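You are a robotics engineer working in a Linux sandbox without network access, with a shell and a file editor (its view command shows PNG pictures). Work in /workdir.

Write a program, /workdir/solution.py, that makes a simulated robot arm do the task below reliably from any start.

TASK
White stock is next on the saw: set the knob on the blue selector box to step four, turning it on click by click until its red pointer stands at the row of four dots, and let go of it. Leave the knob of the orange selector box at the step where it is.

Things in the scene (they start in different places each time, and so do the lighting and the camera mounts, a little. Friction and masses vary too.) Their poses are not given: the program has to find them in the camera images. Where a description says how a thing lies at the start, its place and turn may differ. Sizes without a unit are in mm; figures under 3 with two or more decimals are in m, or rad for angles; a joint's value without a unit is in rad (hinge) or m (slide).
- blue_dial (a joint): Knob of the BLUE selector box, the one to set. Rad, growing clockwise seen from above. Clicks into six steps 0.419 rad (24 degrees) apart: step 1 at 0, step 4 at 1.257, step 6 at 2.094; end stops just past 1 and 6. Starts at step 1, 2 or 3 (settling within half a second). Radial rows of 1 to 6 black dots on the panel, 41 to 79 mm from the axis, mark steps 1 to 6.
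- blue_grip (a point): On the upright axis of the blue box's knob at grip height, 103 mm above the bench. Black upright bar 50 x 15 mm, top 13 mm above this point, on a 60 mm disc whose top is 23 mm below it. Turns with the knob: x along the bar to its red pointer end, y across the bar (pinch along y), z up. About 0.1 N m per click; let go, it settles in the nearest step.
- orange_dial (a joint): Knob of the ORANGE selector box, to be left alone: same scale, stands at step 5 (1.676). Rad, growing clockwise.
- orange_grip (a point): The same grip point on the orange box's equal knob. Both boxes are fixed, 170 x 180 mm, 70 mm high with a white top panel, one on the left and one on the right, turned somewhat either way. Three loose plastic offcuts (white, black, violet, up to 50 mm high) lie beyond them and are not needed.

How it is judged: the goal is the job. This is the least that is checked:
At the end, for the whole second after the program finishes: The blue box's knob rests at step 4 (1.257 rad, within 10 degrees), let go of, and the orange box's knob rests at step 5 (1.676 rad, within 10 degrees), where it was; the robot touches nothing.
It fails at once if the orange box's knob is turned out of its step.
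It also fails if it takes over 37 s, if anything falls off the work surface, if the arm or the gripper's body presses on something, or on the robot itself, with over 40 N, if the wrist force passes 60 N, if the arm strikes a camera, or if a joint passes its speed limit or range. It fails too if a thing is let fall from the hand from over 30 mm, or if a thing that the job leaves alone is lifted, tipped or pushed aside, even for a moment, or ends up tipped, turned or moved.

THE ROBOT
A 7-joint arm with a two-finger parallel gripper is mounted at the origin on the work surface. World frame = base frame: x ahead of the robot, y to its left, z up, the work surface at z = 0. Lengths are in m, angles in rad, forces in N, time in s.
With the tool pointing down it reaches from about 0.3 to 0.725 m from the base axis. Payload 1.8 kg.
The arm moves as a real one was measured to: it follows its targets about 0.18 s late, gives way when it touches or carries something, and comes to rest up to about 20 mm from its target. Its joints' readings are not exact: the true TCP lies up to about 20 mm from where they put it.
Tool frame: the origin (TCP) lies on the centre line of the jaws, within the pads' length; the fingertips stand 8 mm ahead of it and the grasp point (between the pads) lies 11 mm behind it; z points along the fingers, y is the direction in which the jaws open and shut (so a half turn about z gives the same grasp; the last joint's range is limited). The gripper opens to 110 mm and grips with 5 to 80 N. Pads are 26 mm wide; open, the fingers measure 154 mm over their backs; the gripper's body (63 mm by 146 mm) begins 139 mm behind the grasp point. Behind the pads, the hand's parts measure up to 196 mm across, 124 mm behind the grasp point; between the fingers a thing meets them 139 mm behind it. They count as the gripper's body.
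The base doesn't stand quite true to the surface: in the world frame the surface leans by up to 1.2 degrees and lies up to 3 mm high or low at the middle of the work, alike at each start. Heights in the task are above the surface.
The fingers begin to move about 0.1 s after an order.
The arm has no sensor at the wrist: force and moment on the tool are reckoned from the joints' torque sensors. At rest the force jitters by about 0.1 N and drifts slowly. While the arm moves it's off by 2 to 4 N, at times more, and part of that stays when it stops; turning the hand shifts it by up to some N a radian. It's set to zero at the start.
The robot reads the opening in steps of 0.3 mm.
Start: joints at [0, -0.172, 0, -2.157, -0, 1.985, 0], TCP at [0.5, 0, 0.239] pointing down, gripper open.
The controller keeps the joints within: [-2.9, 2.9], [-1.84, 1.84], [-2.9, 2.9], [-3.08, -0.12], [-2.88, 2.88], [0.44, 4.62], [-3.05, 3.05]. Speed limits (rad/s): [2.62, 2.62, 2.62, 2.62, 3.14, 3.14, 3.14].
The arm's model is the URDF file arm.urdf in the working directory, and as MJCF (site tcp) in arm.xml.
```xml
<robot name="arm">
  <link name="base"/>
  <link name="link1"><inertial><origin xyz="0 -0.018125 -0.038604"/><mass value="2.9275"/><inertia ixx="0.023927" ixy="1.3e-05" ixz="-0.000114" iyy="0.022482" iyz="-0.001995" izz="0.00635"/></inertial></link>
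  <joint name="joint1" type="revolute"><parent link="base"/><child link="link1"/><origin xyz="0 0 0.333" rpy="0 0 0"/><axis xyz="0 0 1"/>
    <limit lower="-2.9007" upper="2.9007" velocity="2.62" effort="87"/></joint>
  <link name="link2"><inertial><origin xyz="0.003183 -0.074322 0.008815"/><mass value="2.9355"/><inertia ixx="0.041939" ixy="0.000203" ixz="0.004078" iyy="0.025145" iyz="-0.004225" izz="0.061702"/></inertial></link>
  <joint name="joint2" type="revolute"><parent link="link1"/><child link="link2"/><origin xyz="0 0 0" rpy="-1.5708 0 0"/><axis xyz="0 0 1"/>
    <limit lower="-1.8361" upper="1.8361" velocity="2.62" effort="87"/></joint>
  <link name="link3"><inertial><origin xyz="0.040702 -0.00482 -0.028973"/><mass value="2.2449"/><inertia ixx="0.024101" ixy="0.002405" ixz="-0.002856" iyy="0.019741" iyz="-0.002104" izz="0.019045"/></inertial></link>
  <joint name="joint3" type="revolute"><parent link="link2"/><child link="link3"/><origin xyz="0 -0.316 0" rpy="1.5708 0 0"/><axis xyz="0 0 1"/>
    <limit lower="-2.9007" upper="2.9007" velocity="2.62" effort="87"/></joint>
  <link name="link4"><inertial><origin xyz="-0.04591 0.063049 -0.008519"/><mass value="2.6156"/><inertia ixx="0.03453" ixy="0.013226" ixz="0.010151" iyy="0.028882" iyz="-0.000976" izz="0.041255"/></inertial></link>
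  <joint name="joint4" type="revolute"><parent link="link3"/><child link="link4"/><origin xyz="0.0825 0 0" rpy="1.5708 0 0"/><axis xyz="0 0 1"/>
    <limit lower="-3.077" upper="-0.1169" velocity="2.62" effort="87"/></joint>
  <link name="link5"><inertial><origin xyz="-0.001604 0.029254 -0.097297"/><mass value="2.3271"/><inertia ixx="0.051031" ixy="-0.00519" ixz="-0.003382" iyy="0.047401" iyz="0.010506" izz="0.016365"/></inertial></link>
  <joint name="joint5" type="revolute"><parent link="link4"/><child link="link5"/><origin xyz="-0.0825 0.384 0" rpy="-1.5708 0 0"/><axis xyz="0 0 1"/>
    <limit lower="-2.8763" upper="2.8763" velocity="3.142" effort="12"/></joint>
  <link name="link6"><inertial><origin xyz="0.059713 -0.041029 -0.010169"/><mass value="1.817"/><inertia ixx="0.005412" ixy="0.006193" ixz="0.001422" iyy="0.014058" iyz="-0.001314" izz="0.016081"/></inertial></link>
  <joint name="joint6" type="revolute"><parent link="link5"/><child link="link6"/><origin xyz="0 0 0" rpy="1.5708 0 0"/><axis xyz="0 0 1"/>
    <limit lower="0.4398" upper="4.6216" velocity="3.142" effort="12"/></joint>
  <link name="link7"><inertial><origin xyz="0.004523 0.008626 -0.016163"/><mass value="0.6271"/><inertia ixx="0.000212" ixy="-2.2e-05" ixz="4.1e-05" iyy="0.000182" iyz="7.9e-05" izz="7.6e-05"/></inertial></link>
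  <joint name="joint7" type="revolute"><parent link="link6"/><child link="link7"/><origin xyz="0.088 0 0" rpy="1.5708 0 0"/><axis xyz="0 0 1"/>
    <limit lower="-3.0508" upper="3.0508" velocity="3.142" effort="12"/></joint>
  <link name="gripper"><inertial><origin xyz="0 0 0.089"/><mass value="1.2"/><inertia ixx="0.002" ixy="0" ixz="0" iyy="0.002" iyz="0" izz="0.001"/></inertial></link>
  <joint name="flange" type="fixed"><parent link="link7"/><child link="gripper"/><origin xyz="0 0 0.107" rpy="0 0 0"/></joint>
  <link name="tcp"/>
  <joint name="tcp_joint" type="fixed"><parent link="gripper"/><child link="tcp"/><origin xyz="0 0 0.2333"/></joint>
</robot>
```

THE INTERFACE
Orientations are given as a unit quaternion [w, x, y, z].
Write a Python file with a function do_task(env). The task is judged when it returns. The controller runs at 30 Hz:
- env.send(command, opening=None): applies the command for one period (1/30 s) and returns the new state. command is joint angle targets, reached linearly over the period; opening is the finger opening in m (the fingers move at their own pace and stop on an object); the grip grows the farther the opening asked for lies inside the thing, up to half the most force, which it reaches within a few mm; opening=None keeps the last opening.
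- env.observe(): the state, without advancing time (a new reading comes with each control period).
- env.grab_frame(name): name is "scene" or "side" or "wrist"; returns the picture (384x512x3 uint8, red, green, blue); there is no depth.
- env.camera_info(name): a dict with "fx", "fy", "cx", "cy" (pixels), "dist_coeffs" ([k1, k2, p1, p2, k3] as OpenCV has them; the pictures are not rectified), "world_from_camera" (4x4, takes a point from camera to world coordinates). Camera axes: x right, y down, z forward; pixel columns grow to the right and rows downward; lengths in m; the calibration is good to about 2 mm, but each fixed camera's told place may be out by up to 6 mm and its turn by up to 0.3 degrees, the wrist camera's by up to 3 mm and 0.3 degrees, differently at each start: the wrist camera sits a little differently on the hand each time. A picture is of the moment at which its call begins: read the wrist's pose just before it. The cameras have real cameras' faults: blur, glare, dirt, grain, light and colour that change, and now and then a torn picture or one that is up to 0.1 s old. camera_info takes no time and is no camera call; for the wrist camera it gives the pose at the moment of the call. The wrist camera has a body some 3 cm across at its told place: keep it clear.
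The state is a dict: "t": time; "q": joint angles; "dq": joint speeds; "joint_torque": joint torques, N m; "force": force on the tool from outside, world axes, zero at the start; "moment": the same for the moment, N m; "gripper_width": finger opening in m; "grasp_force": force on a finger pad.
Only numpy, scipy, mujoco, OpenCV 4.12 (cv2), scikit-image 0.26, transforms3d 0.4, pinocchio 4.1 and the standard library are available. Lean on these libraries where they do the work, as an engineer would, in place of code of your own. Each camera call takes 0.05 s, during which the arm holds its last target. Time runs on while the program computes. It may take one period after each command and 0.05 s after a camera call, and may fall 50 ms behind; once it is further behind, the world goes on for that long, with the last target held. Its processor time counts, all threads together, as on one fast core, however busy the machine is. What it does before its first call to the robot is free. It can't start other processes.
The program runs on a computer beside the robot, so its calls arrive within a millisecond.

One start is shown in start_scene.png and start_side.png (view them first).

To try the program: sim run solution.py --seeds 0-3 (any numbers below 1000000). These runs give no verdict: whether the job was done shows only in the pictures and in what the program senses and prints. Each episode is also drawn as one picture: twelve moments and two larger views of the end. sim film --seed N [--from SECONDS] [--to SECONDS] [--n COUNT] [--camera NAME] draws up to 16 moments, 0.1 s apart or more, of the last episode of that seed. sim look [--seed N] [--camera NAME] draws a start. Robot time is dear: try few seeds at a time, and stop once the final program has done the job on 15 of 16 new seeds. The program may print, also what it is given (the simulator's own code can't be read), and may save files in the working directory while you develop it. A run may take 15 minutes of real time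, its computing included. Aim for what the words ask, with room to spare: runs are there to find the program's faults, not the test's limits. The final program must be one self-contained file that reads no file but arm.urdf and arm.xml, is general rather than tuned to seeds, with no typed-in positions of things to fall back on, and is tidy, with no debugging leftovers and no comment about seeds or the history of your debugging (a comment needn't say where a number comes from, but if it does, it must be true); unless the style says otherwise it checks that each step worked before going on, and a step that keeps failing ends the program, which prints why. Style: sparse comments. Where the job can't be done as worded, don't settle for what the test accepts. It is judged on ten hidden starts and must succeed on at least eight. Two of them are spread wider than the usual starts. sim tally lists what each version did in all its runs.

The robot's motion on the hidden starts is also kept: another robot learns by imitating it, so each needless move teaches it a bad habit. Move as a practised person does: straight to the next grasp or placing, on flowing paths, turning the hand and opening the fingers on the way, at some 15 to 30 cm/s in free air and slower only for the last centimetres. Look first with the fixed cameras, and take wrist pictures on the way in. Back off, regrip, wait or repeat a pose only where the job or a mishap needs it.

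View /workdir/start_scene.png

View /workdir/start_side.png

```bash
cd /workdir; ls -la; cat arm.xml; sim --help; sim run --help; sim look --help; nproc
```

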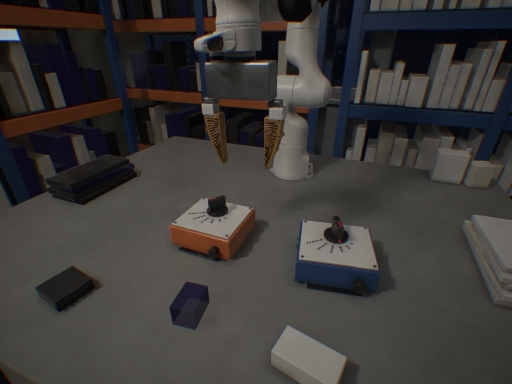

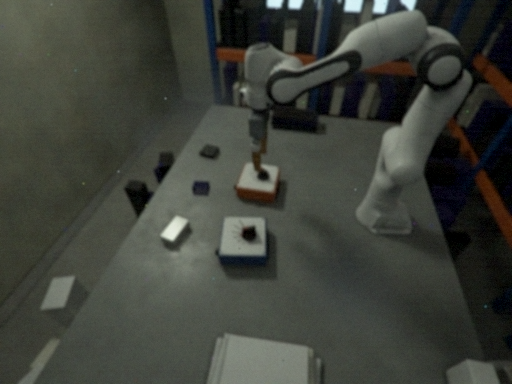

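```text
total 500
drwxr-xr-x  3 agent agent   4096 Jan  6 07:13 .
drwxr-xr-x 23 root  root    4096 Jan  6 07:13 ..
-rw-r--r--  1 agent agent   3548 Jan  1  1970 arm.urdf
-rw-r--r--  1 agent agent   2521 Jan  1  1970 arm.xml
drwxr-xr-x  2 agent agent   4096 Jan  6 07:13 pics
-rw-r--r--  1 agent agent 210092 Jan  1  1970 start_scene.png
-rw-r--r--  1 agent agent 277711 Jan  1  1970 start_side.png
<mujoco model="arm">
  <compiler angle="radian" eulerseq="XYZ"/>
  <worldbody>
    <body name="link1" pos="0 0 0.333" euler="0 0 0">
      <joint name="joint1" axis="0 0 1" range="-2.9007 2.9007" armature="0.0347"/>
      <inertial pos="0 -0.018125 -0.038604" mass="2.9275" fullinertia="0.023927 0.022482 0.00635 1.3e-05 -0.000114 -0.001995"/>
      <body name="link2" pos="0 0 0" euler="-1.5708 0 0">
        <joint name="joint2" axis="0 0 1" range="-1.8361 1.8361" armature="0.0878"/>
        <inertial pos="0.003183 -0.074322 0.008815" mass="2.9355" fullinertia="0.041939 0.025145 0.061702 0.000203 0.004078 -0.004225"/>
        <body name="link3" pos="0 -0.316 0" euler="1.5708 0 0">
          <joint name="joint3" axis="0 0 1" range="-2.9007 2.9007" armature="0.0958"/>
          <inertial pos="0.040702 -0.00482 -0.028973" mass="2.2449" fullinertia="0.024101 0.019741 0.019045 0.002405 -0.002856 -0.002104"/>
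          <body name="link4" pos="0.0825 0 0" euler="1.5708 0 0">
            <joint name="joint4" axis="0 0 1" range="-3.077 -0.1169" armature="0.032"/>
            <inertial pos="-0.04591 0.063049 -0.008519" mass="2.6156" fullinertia="0.03453 0.028882 0.041255 0.013226 0.010151 -0.000976"/>
            <body name="link5" pos="-0.0825 0.384 0" euler="-1.5708 0 0">
              <joint name="joint5" axis="0 0 1" range="-2.8763 2.8763" armature="0.0621"/>
              <inertial pos="-0.001604 0.029254 -0.097297" mass="2.3271" fullinertia="0.051031 0.047401 0.016365 -0.00519 -0.003382 0.010506"/>
              <body name="link6" pos="0 0 0" euler="1.5708 0 0">
                <joint name="joint6" axis="0 0 1" range="0.4398 4.6216" armature="0.0664"/>
                <inertial pos="0.059713 -0.041029 -0.010169" mass="1.817" fullinertia="0.005412 0.014058 0.016081 0.006193 0.001422 -0.001314"/>
                <body name="link7" pos="0.088 0 0" euler="1.5708 0 0">
                  <joint name="joint7" axis="0 0 1" range="-3.0508 3.0508" armature="0.021"/>
                  <inertial pos="0.004523 0.008626 -0.016163" mass="0.6271" fullinertia="0.000212 0.000182 7.6e-05 -2.2e-05 4.1e-05 7.9e-05"/>
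                  <body name="gripper" pos="0 0 0.107" euler="0 0 0">
                    <inertial pos="0 0 0.089" mass="1.2" diaginertia="0.002 0.002 0.001"/>
                    <site name="tcp" pos="0 0 0.2333"/>
                  </body>
                </body>
              </body>
            </body>
          </body>
        </body>
      </body>
    </body>
  </worldbody>
</mujoco>usage: sim [-h] {run,look,film,tally} ...

positional arguments:
  {run,look,film,tally}

options:
  -h, --help            show this help message and exit
usage: sim run [-h] [--seeds SEEDS] [--film] program

positional arguments:
  program

options:
  -h, --help     show this help message and exit
  --seeds SEEDS
  --film
usage: sim look [-h] [--seed SEED] [--camera CAMERA]

options:
  -h, --help       show this help message and exit
  --seed SEED
  --camera CAMERA
4
```

```bash
cd /workdir; mkdir -p dev data; cat > dev/grab.py <<'E'
import numpy as np, pickle, time, os
def do_task(env):
    d={'s':env.observe()}
    for n in ['scene','side','wrist']:
        d[n+'_info']=env.camera_info(n)
        d[n]=[env.grab_frame(n) for _ in range(3)]
    k=len([f for f in os.listdir('/workdir/data') if f.startswith('g')])
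    pickle.dump(d,open(f'/workdir/data/g{k}.pkl','wb'))
    np.set_printoptions(precision=4,suppress=True)
    if k==0:
        print(d['s'])
        for n in ['scene','side','wrist']: print(n,d[n+'_info'])
E
sim run dev/grab.py --seeds 0-0; ls data pics; sim look --seed 1; sim look --seed 1 --camera wrist; ls pics
```

```text
seed 0: ran (1.75 s)
  peaks (forces smoothed over 0.04 s; joint_speed as a share of its limit): {'wrist_N': 0.04, 'joint_speed': 0.0}
  printed:
    {'t': 0.0, 'q': array([-0.    , -0.1702,  0.    , -2.1593, -0.    ,  1.9852,  0.    ]), 'dq': array([-0.0008, -0.0003, -0.0007,  0.    ,  0.0003,  0.0011,  0.0001]), 'joint_torque': array([  0.0814, -27.4319,  -0.0458,  25.5581,   0.7695,   2.7227,
             0.0043]), 'force': array([0., 0., 0.]), 'moment': array([-0.0014, -0.0009, -0.0021]), 'grasp_force': 0.0, 'gripper_width': 0.110403}
    scene {'fx': 279.648, 'fy': 279.648, 'cx': 255.64933333333332, 'cy': 197.2493333333333, 'dist_coeffs': array([0., 0., 0., 0., 0.]), 'world_from_camera': array([[-0.3733,  0.4895, -0.7881,  1.0671],
           [ 0.9277,  0.2038, -0.3129,  0.2591],
           [ 0.0075, -0.8479, -0.5302,  0.4985],
           [ 0.    ,  0.    ,  0.    ,  1.    ]])}
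    side {'fx': 281.38666666666666, 'fy': 281.38666666666666, 'cx': 259.21200000000005, 'cy': 188.06533333333334, 'dist_coeffs': array([0., 0., 0., 0., 0.]), 'world_from_camera': array([[-0.9697, -0.1834,  0.1613,  0.3235],
           [-0.2431,  0.6618, -0.7092,  0.8302],
           [ 0.0234, -0.7269, -0.6863,  0.9027],
           [ 0.    ,  0.    ,  0.    ,  1.    ]])}
    wrist {'fx': 186.75558484349256, 'fy': 186.40131795716636, 'cx': 253.14665568369026, 'cy': 193.7204942339374, 'dist_coeffs': array([0., 0., 0., 0., 0.]), 'world_from_camera': array([[ 0.0006, -0.9702, -0.2423,  0.5785],
           [-1.    , -0.0004, -0.001 ,  0.0129],
           [ 0.0008,  0.2423, -0.9702,  0.4506],
           [ 0.    ,  0.    ,  0.    ,  1.    ]])}
1 run
data:
g0.pkl

pics:
picture: /workdir/pics/look_1.png
picture: /workdir/pics/look_2.png
look_1.png
look_2.png
```

```bash
cd /workdir; sim run dev/grab.py --seeds 1-7 | grep -v peaks; cat > dev/mont.py <<'E'
import pickle,cv2,numpy as np,sys
for n in ['scene','side','wrist']:
    ims=[pickle.load(open(f'data/g{k}.pkl','rb'))[n][0] for k in range(8)]
    ims.append(ims[0]*0)
    m=np.vstack([np.hstack(ims[i:i+3]) for i in (0,3,6)])
    cv2.imwrite(f'pics/m_{n}.png',m[...,::-1])
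E
python dev/mont.py
```

View /workdir/pics/m_scene.png

View /workdir/pics/m_wrist.png

View /workdir/pics/m_side.png

```text
seed 1: ran (1.75 s)
seed 2: ran (1.75 s)
seed 3: ran (1.75 s)
seed 4: ran (1.75 s)
seed 5: ran (1.75 s)
seed 6: ran (1.75 s)
seed 7: ran (1.75 s)
7 run
```

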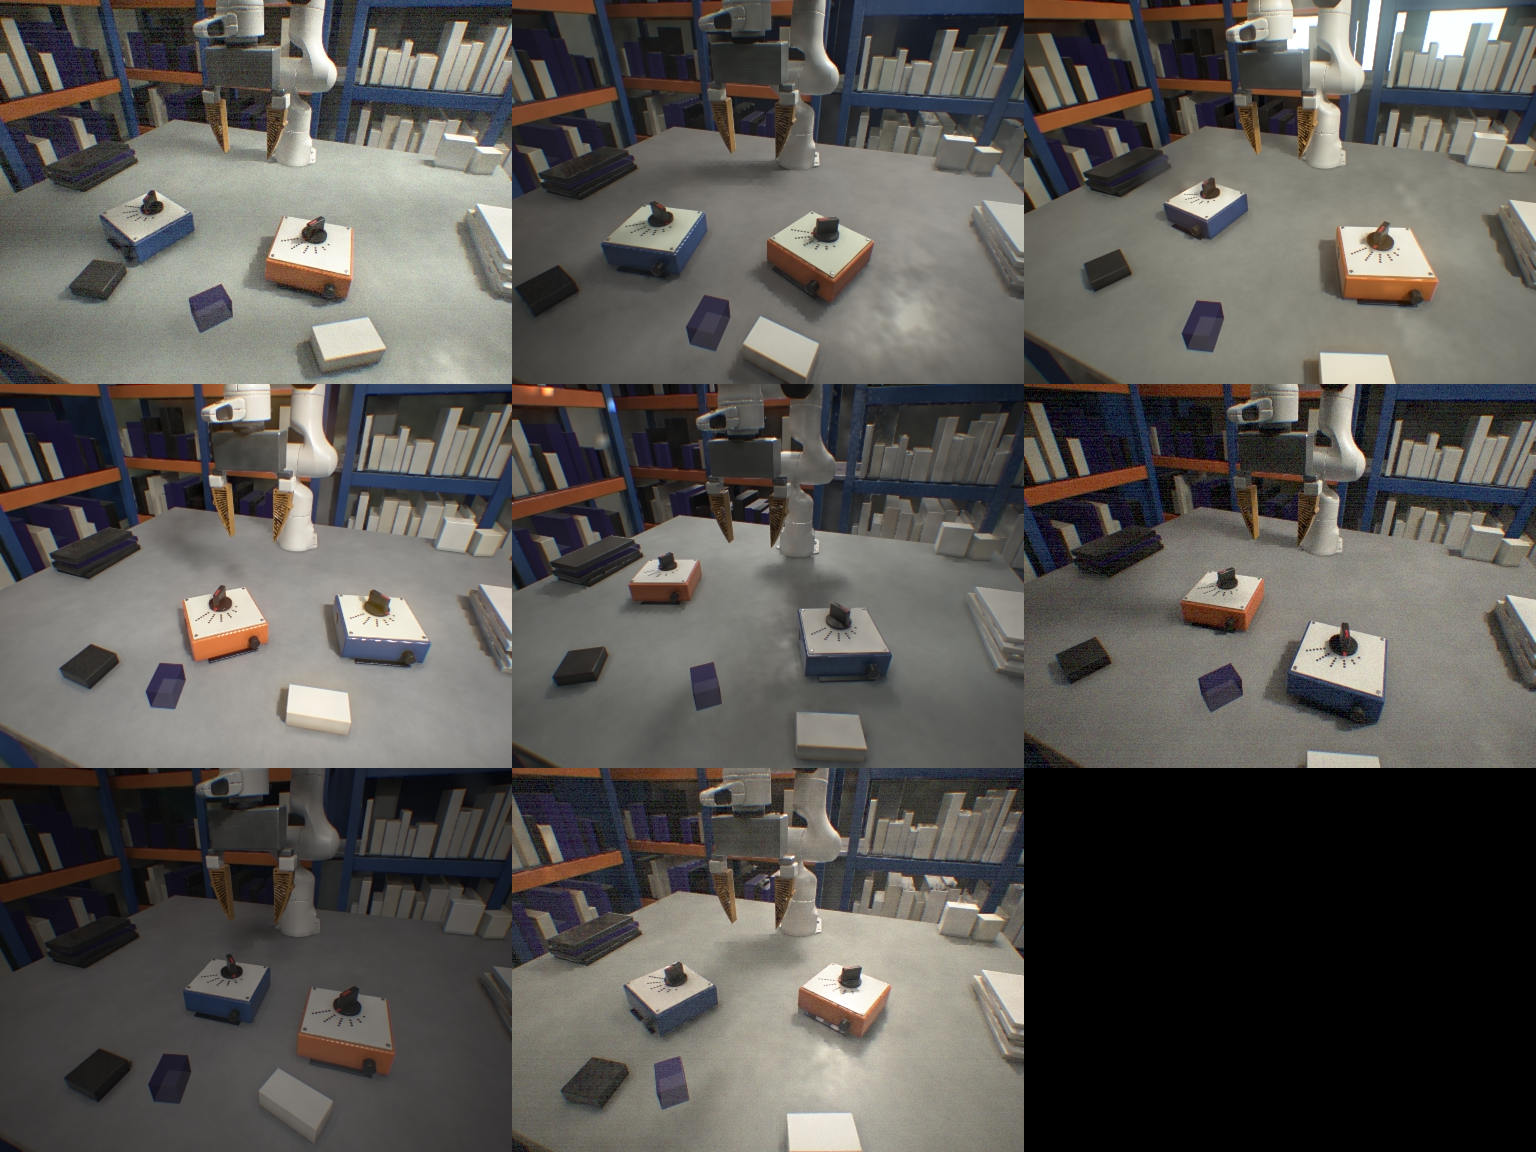

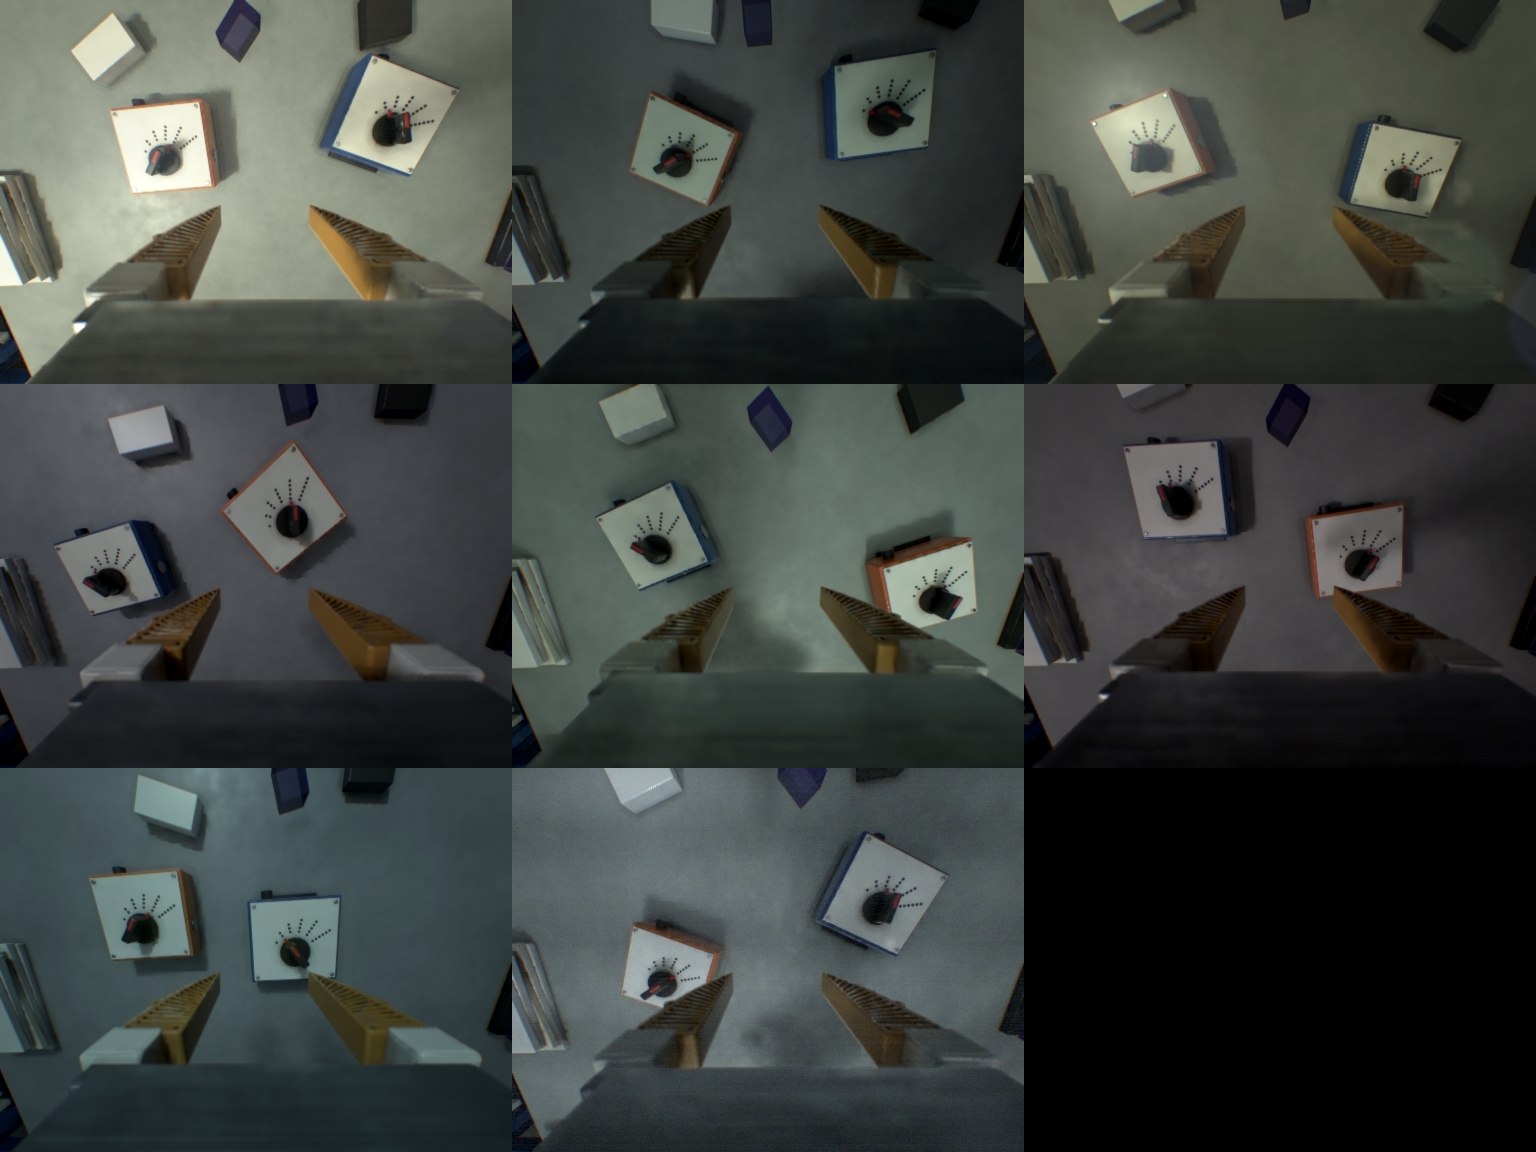

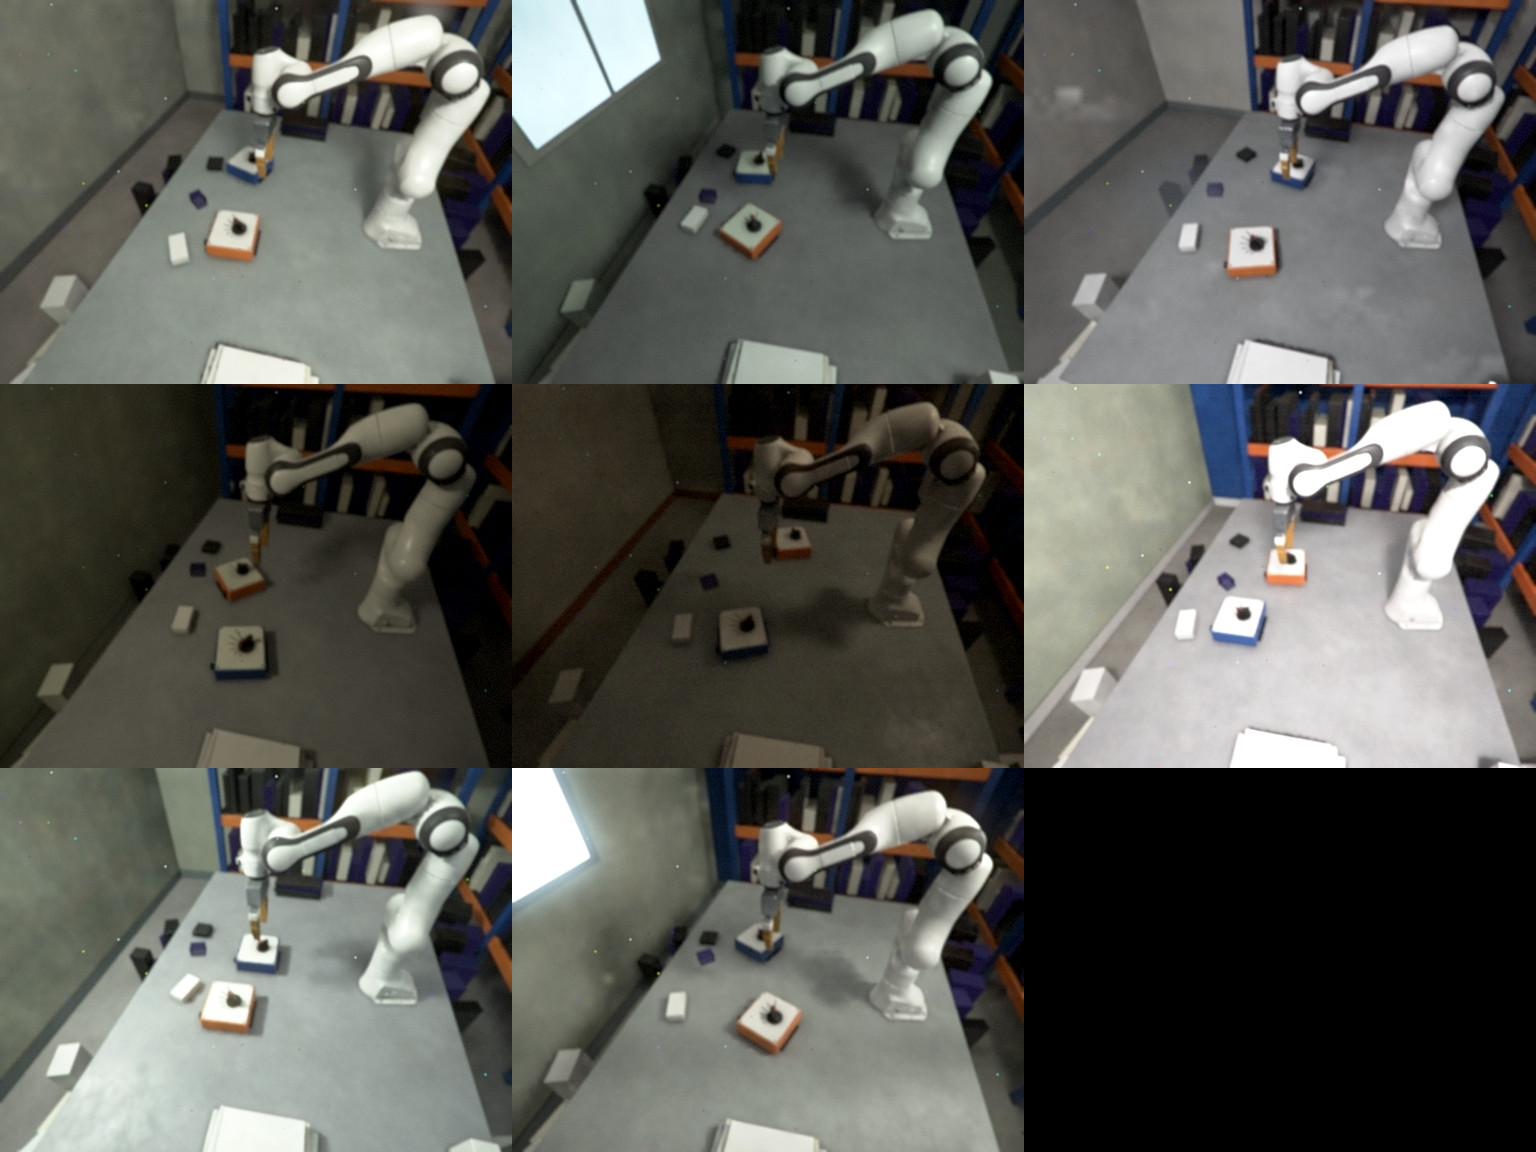

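```bash
cd /workdir; cat > dev/rect.py <<'E'
import pickle,cv2,numpy as np,sys
def rect(im,info,z,x0=0.75,y0=0.4,res=0.001,W=800,H=480):
    u,v=np.meshgrid(np.arange(W),np.arange(H))
    P=np.stack([x0-v*res,y0-u*res,np.full(u.shape,z)],-1)
    T=info['world_from_camera']; c=(P-T[:3,3])@T[:3,:3]
    return cv2.remap(im,(c[...,0]/c[...,2]*info['fx']+info['cx']).astype('f4'),(c[...,1]/c[...,2]*info['fy']+info['cy']).astype('f4'),cv2.INTER_CUBIC)
if __name__=='__main__':
  rows=[]
  for k in (1,3,6):
    d=pickle.load(open(f'data/g{k}.pkl','rb'))
    r=[rect(np.mean(d[n],0).astype('f4'),d[n+'_info'],0.07) for n in ('scene','wrist')]
    rows.append(np.hstack([np.clip(x/np.percentile(x,99.5)*255,0,255) for x in r]))
  cv2.imwrite('pics/r.png',np.vstack(rows)[...,::-1].astype('u1'))
  import sys; sys.path.append('.')
  import mujoco
  m=mujoco.MjModel.from_xml_path('arm.xml');D=mujoco.MjData(m)
  np.set_printoptions(precision=4,suppress=True)
  for k in range(8):
    d=pickle.load(open(f'data/g{k}.pkl','rb'))
    D.qpos[:]=d['s']['q'];mujoco.mj_kinematics(m,D)
    T=np.eye(4);T[:3,:3]=D.site_xmat[0].reshape(3,3);T[:3,3]=D.site_xpos[0]
    print(T[:3,3],(np.linalg.inv(T)@d['wrist_info']['world_from_camera'])[:3].ravel(),d['wrist_info']['fx'],d['wrist_info']['dist_coeffs'])
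  print(T)
E
python dev/rect.py
```

View /workdir/pics/r.png

```text
[0.4989 0.     0.2372] [ 0.0006 -0.9711 -0.2386  0.0788  1.      0.0004  0.001  -0.0129 -0.0008
 -0.2386  0.9711 -0.2137] 186.75558484349256 [0. 0. 0. 0. 0.]
[0.4989 0.     0.2372] [ 0.0006 -0.9711 -0.2386  0.0788  1.      0.0004  0.001  -0.0129 -0.0008
 -0.2386  0.9711 -0.2137] 186.75558484349256 [0. 0. 0. 0. 0.]
[0.4989 0.     0.2372] [ 0.0006 -0.9711 -0.2386  0.0788  1.      0.0004  0.001  -0.0128 -0.0008
 -0.2386  0.9711 -0.2137] 186.75558484349256 [0. 0. 0. 0. 0.]
[0.4989 0.     0.2372] [ 0.0006 -0.9711 -0.2386  0.0788  1.      0.0004  0.001  -0.0129 -0.0009
 -0.2386  0.9711 -0.2137] 186.75558484349256 [0. 0. 0. 0. 0.]
[0.4989 0.     0.2372] [ 0.0006 -0.9711 -0.2386  0.0788  1.      0.0004  0.001  -0.0129 -0.0008
 -0.2386  0.9711 -0.2137] 186.75558484349256 [0. 0. 0. 0. 0.]
[0.4989 0.     0.2372] [ 0.0006 -0.9711 -0.2386  0.0788  1.      0.0004  0.001  -0.0129 -0.0008
 -0.2386  0.9711 -0.2137] 186.75558484349256 [0. 0. 0. 0. 0.]
[0.4989 0.     0.2372] [ 0.0006 -0.9711 -0.2386  0.0788  1.      0.0004  0.001  -0.0129 -0.0008
 -0.2386  0.9711 -0.2137] 186.75558484349256 [0. 0. 0. 0. 0.]
[0.4989 0.     0.2372] [ 0.0006 -0.9711 -0.2386  0.0788  1.      0.0004  0.001  -0.0129 -0.0008
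 -0.2386  0.9711 -0.2137] 186.75558484349256 [0. 0. 0. 0. 0.]
[[ 1.      0.     -0.0038  0.4989]
 [ 0.     -1.      0.      0.    ]
 [-0.0038 -0.     -1.      0.2372]
 [ 0.      0.      0.      1.    ]]
```

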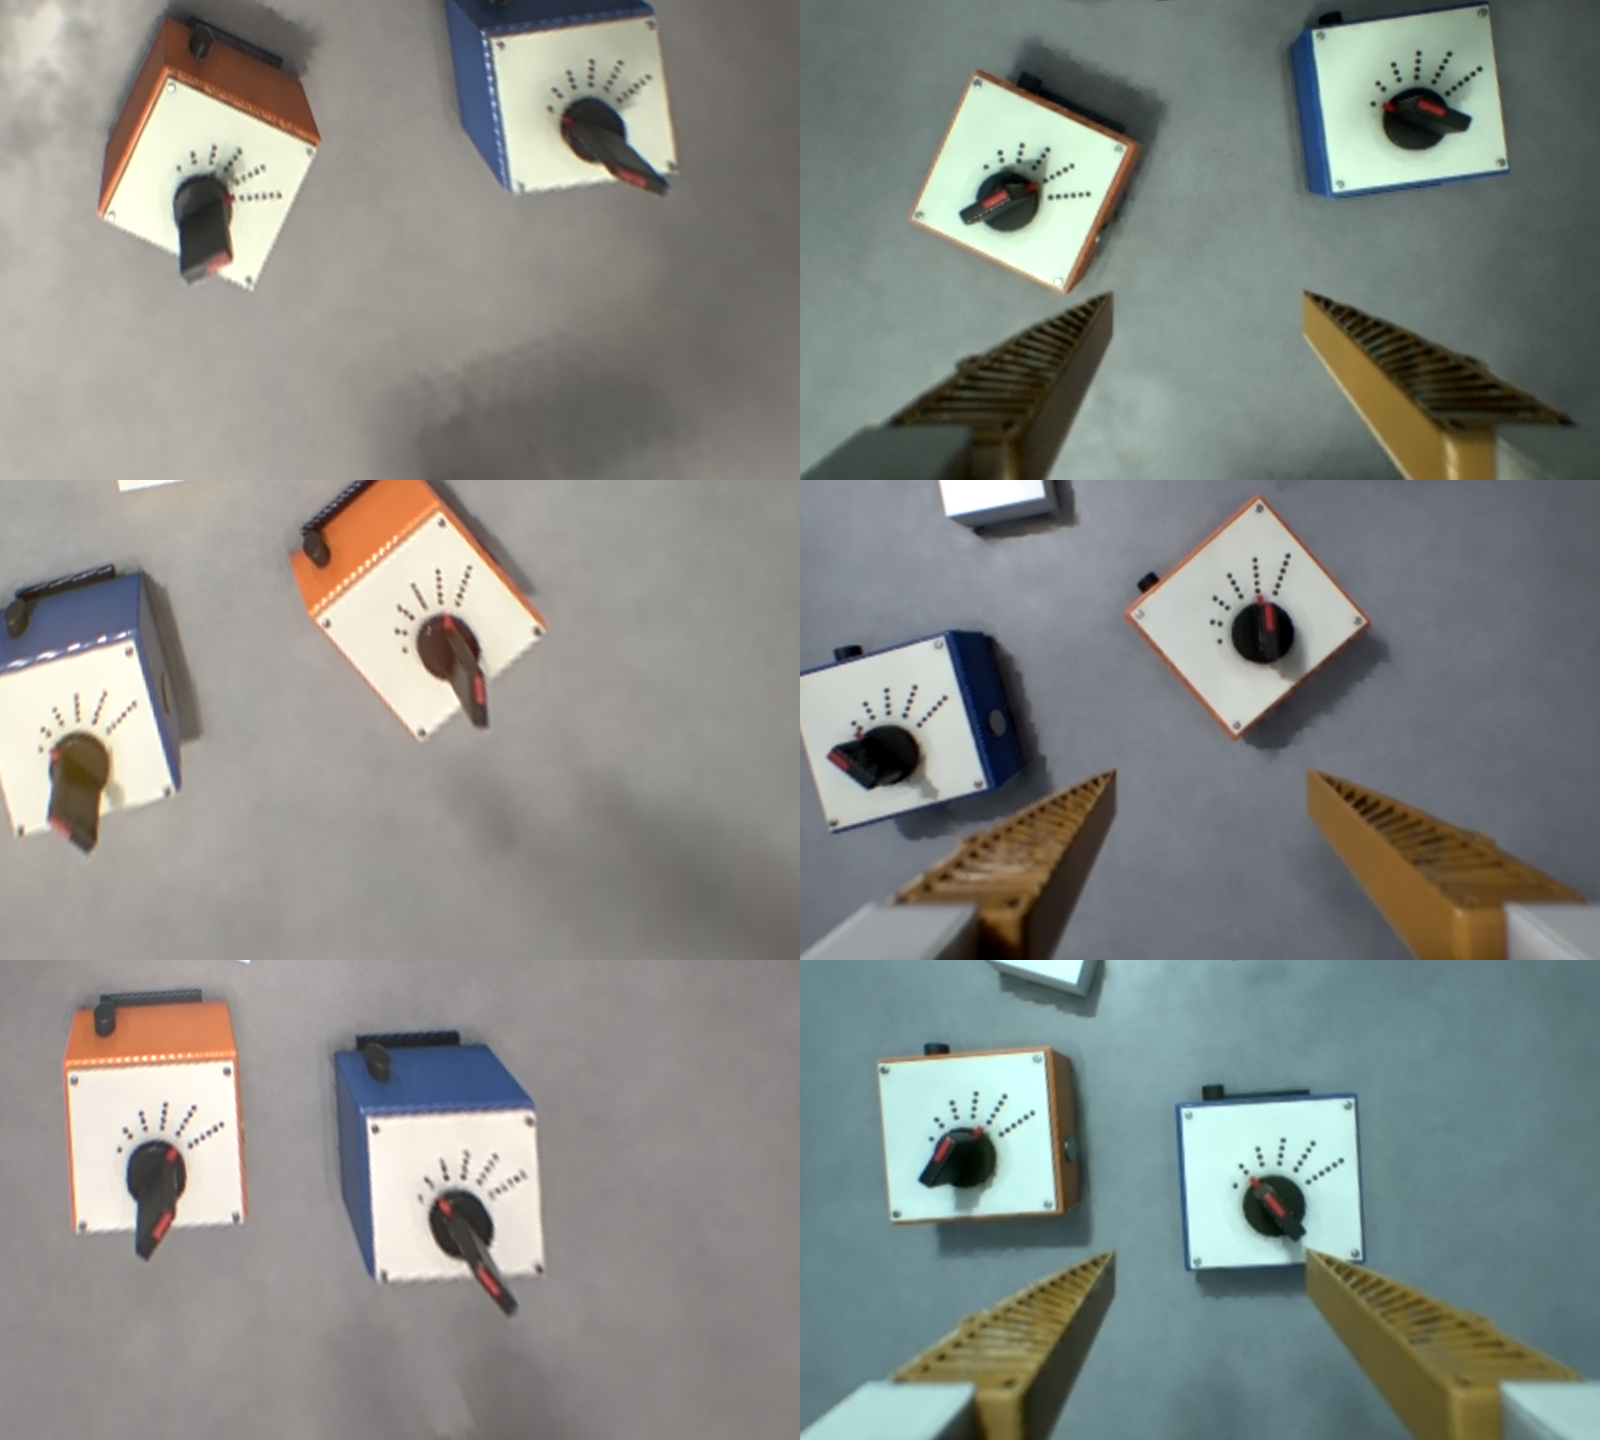

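```bash
cd /workdir; cat > dev/z.py <<'E'
import pickle,cv2,numpy as np,sys
from rect import rect
out=[]
for k,(x,y) in ((6,(0.52,-0.07)),(3,(0.61,-0.05))):
    d=pickle.load(open(f'data/g{k}.pkl','rb'))
    r=rect(np.mean(d['wrist'],0).astype('f4'),d['wrist_info'],0.07,x+0.135,y+0.135,0.00033333,810,810)
    out.append(np.clip(r/np.percentile(r,99.5)*255,0,255))
cv2.imwrite('pics/r.png',np.hstack(out)[...,::-1].astype('u1'))
E
python dev/z.py
```

View /workdir/pics/r.png

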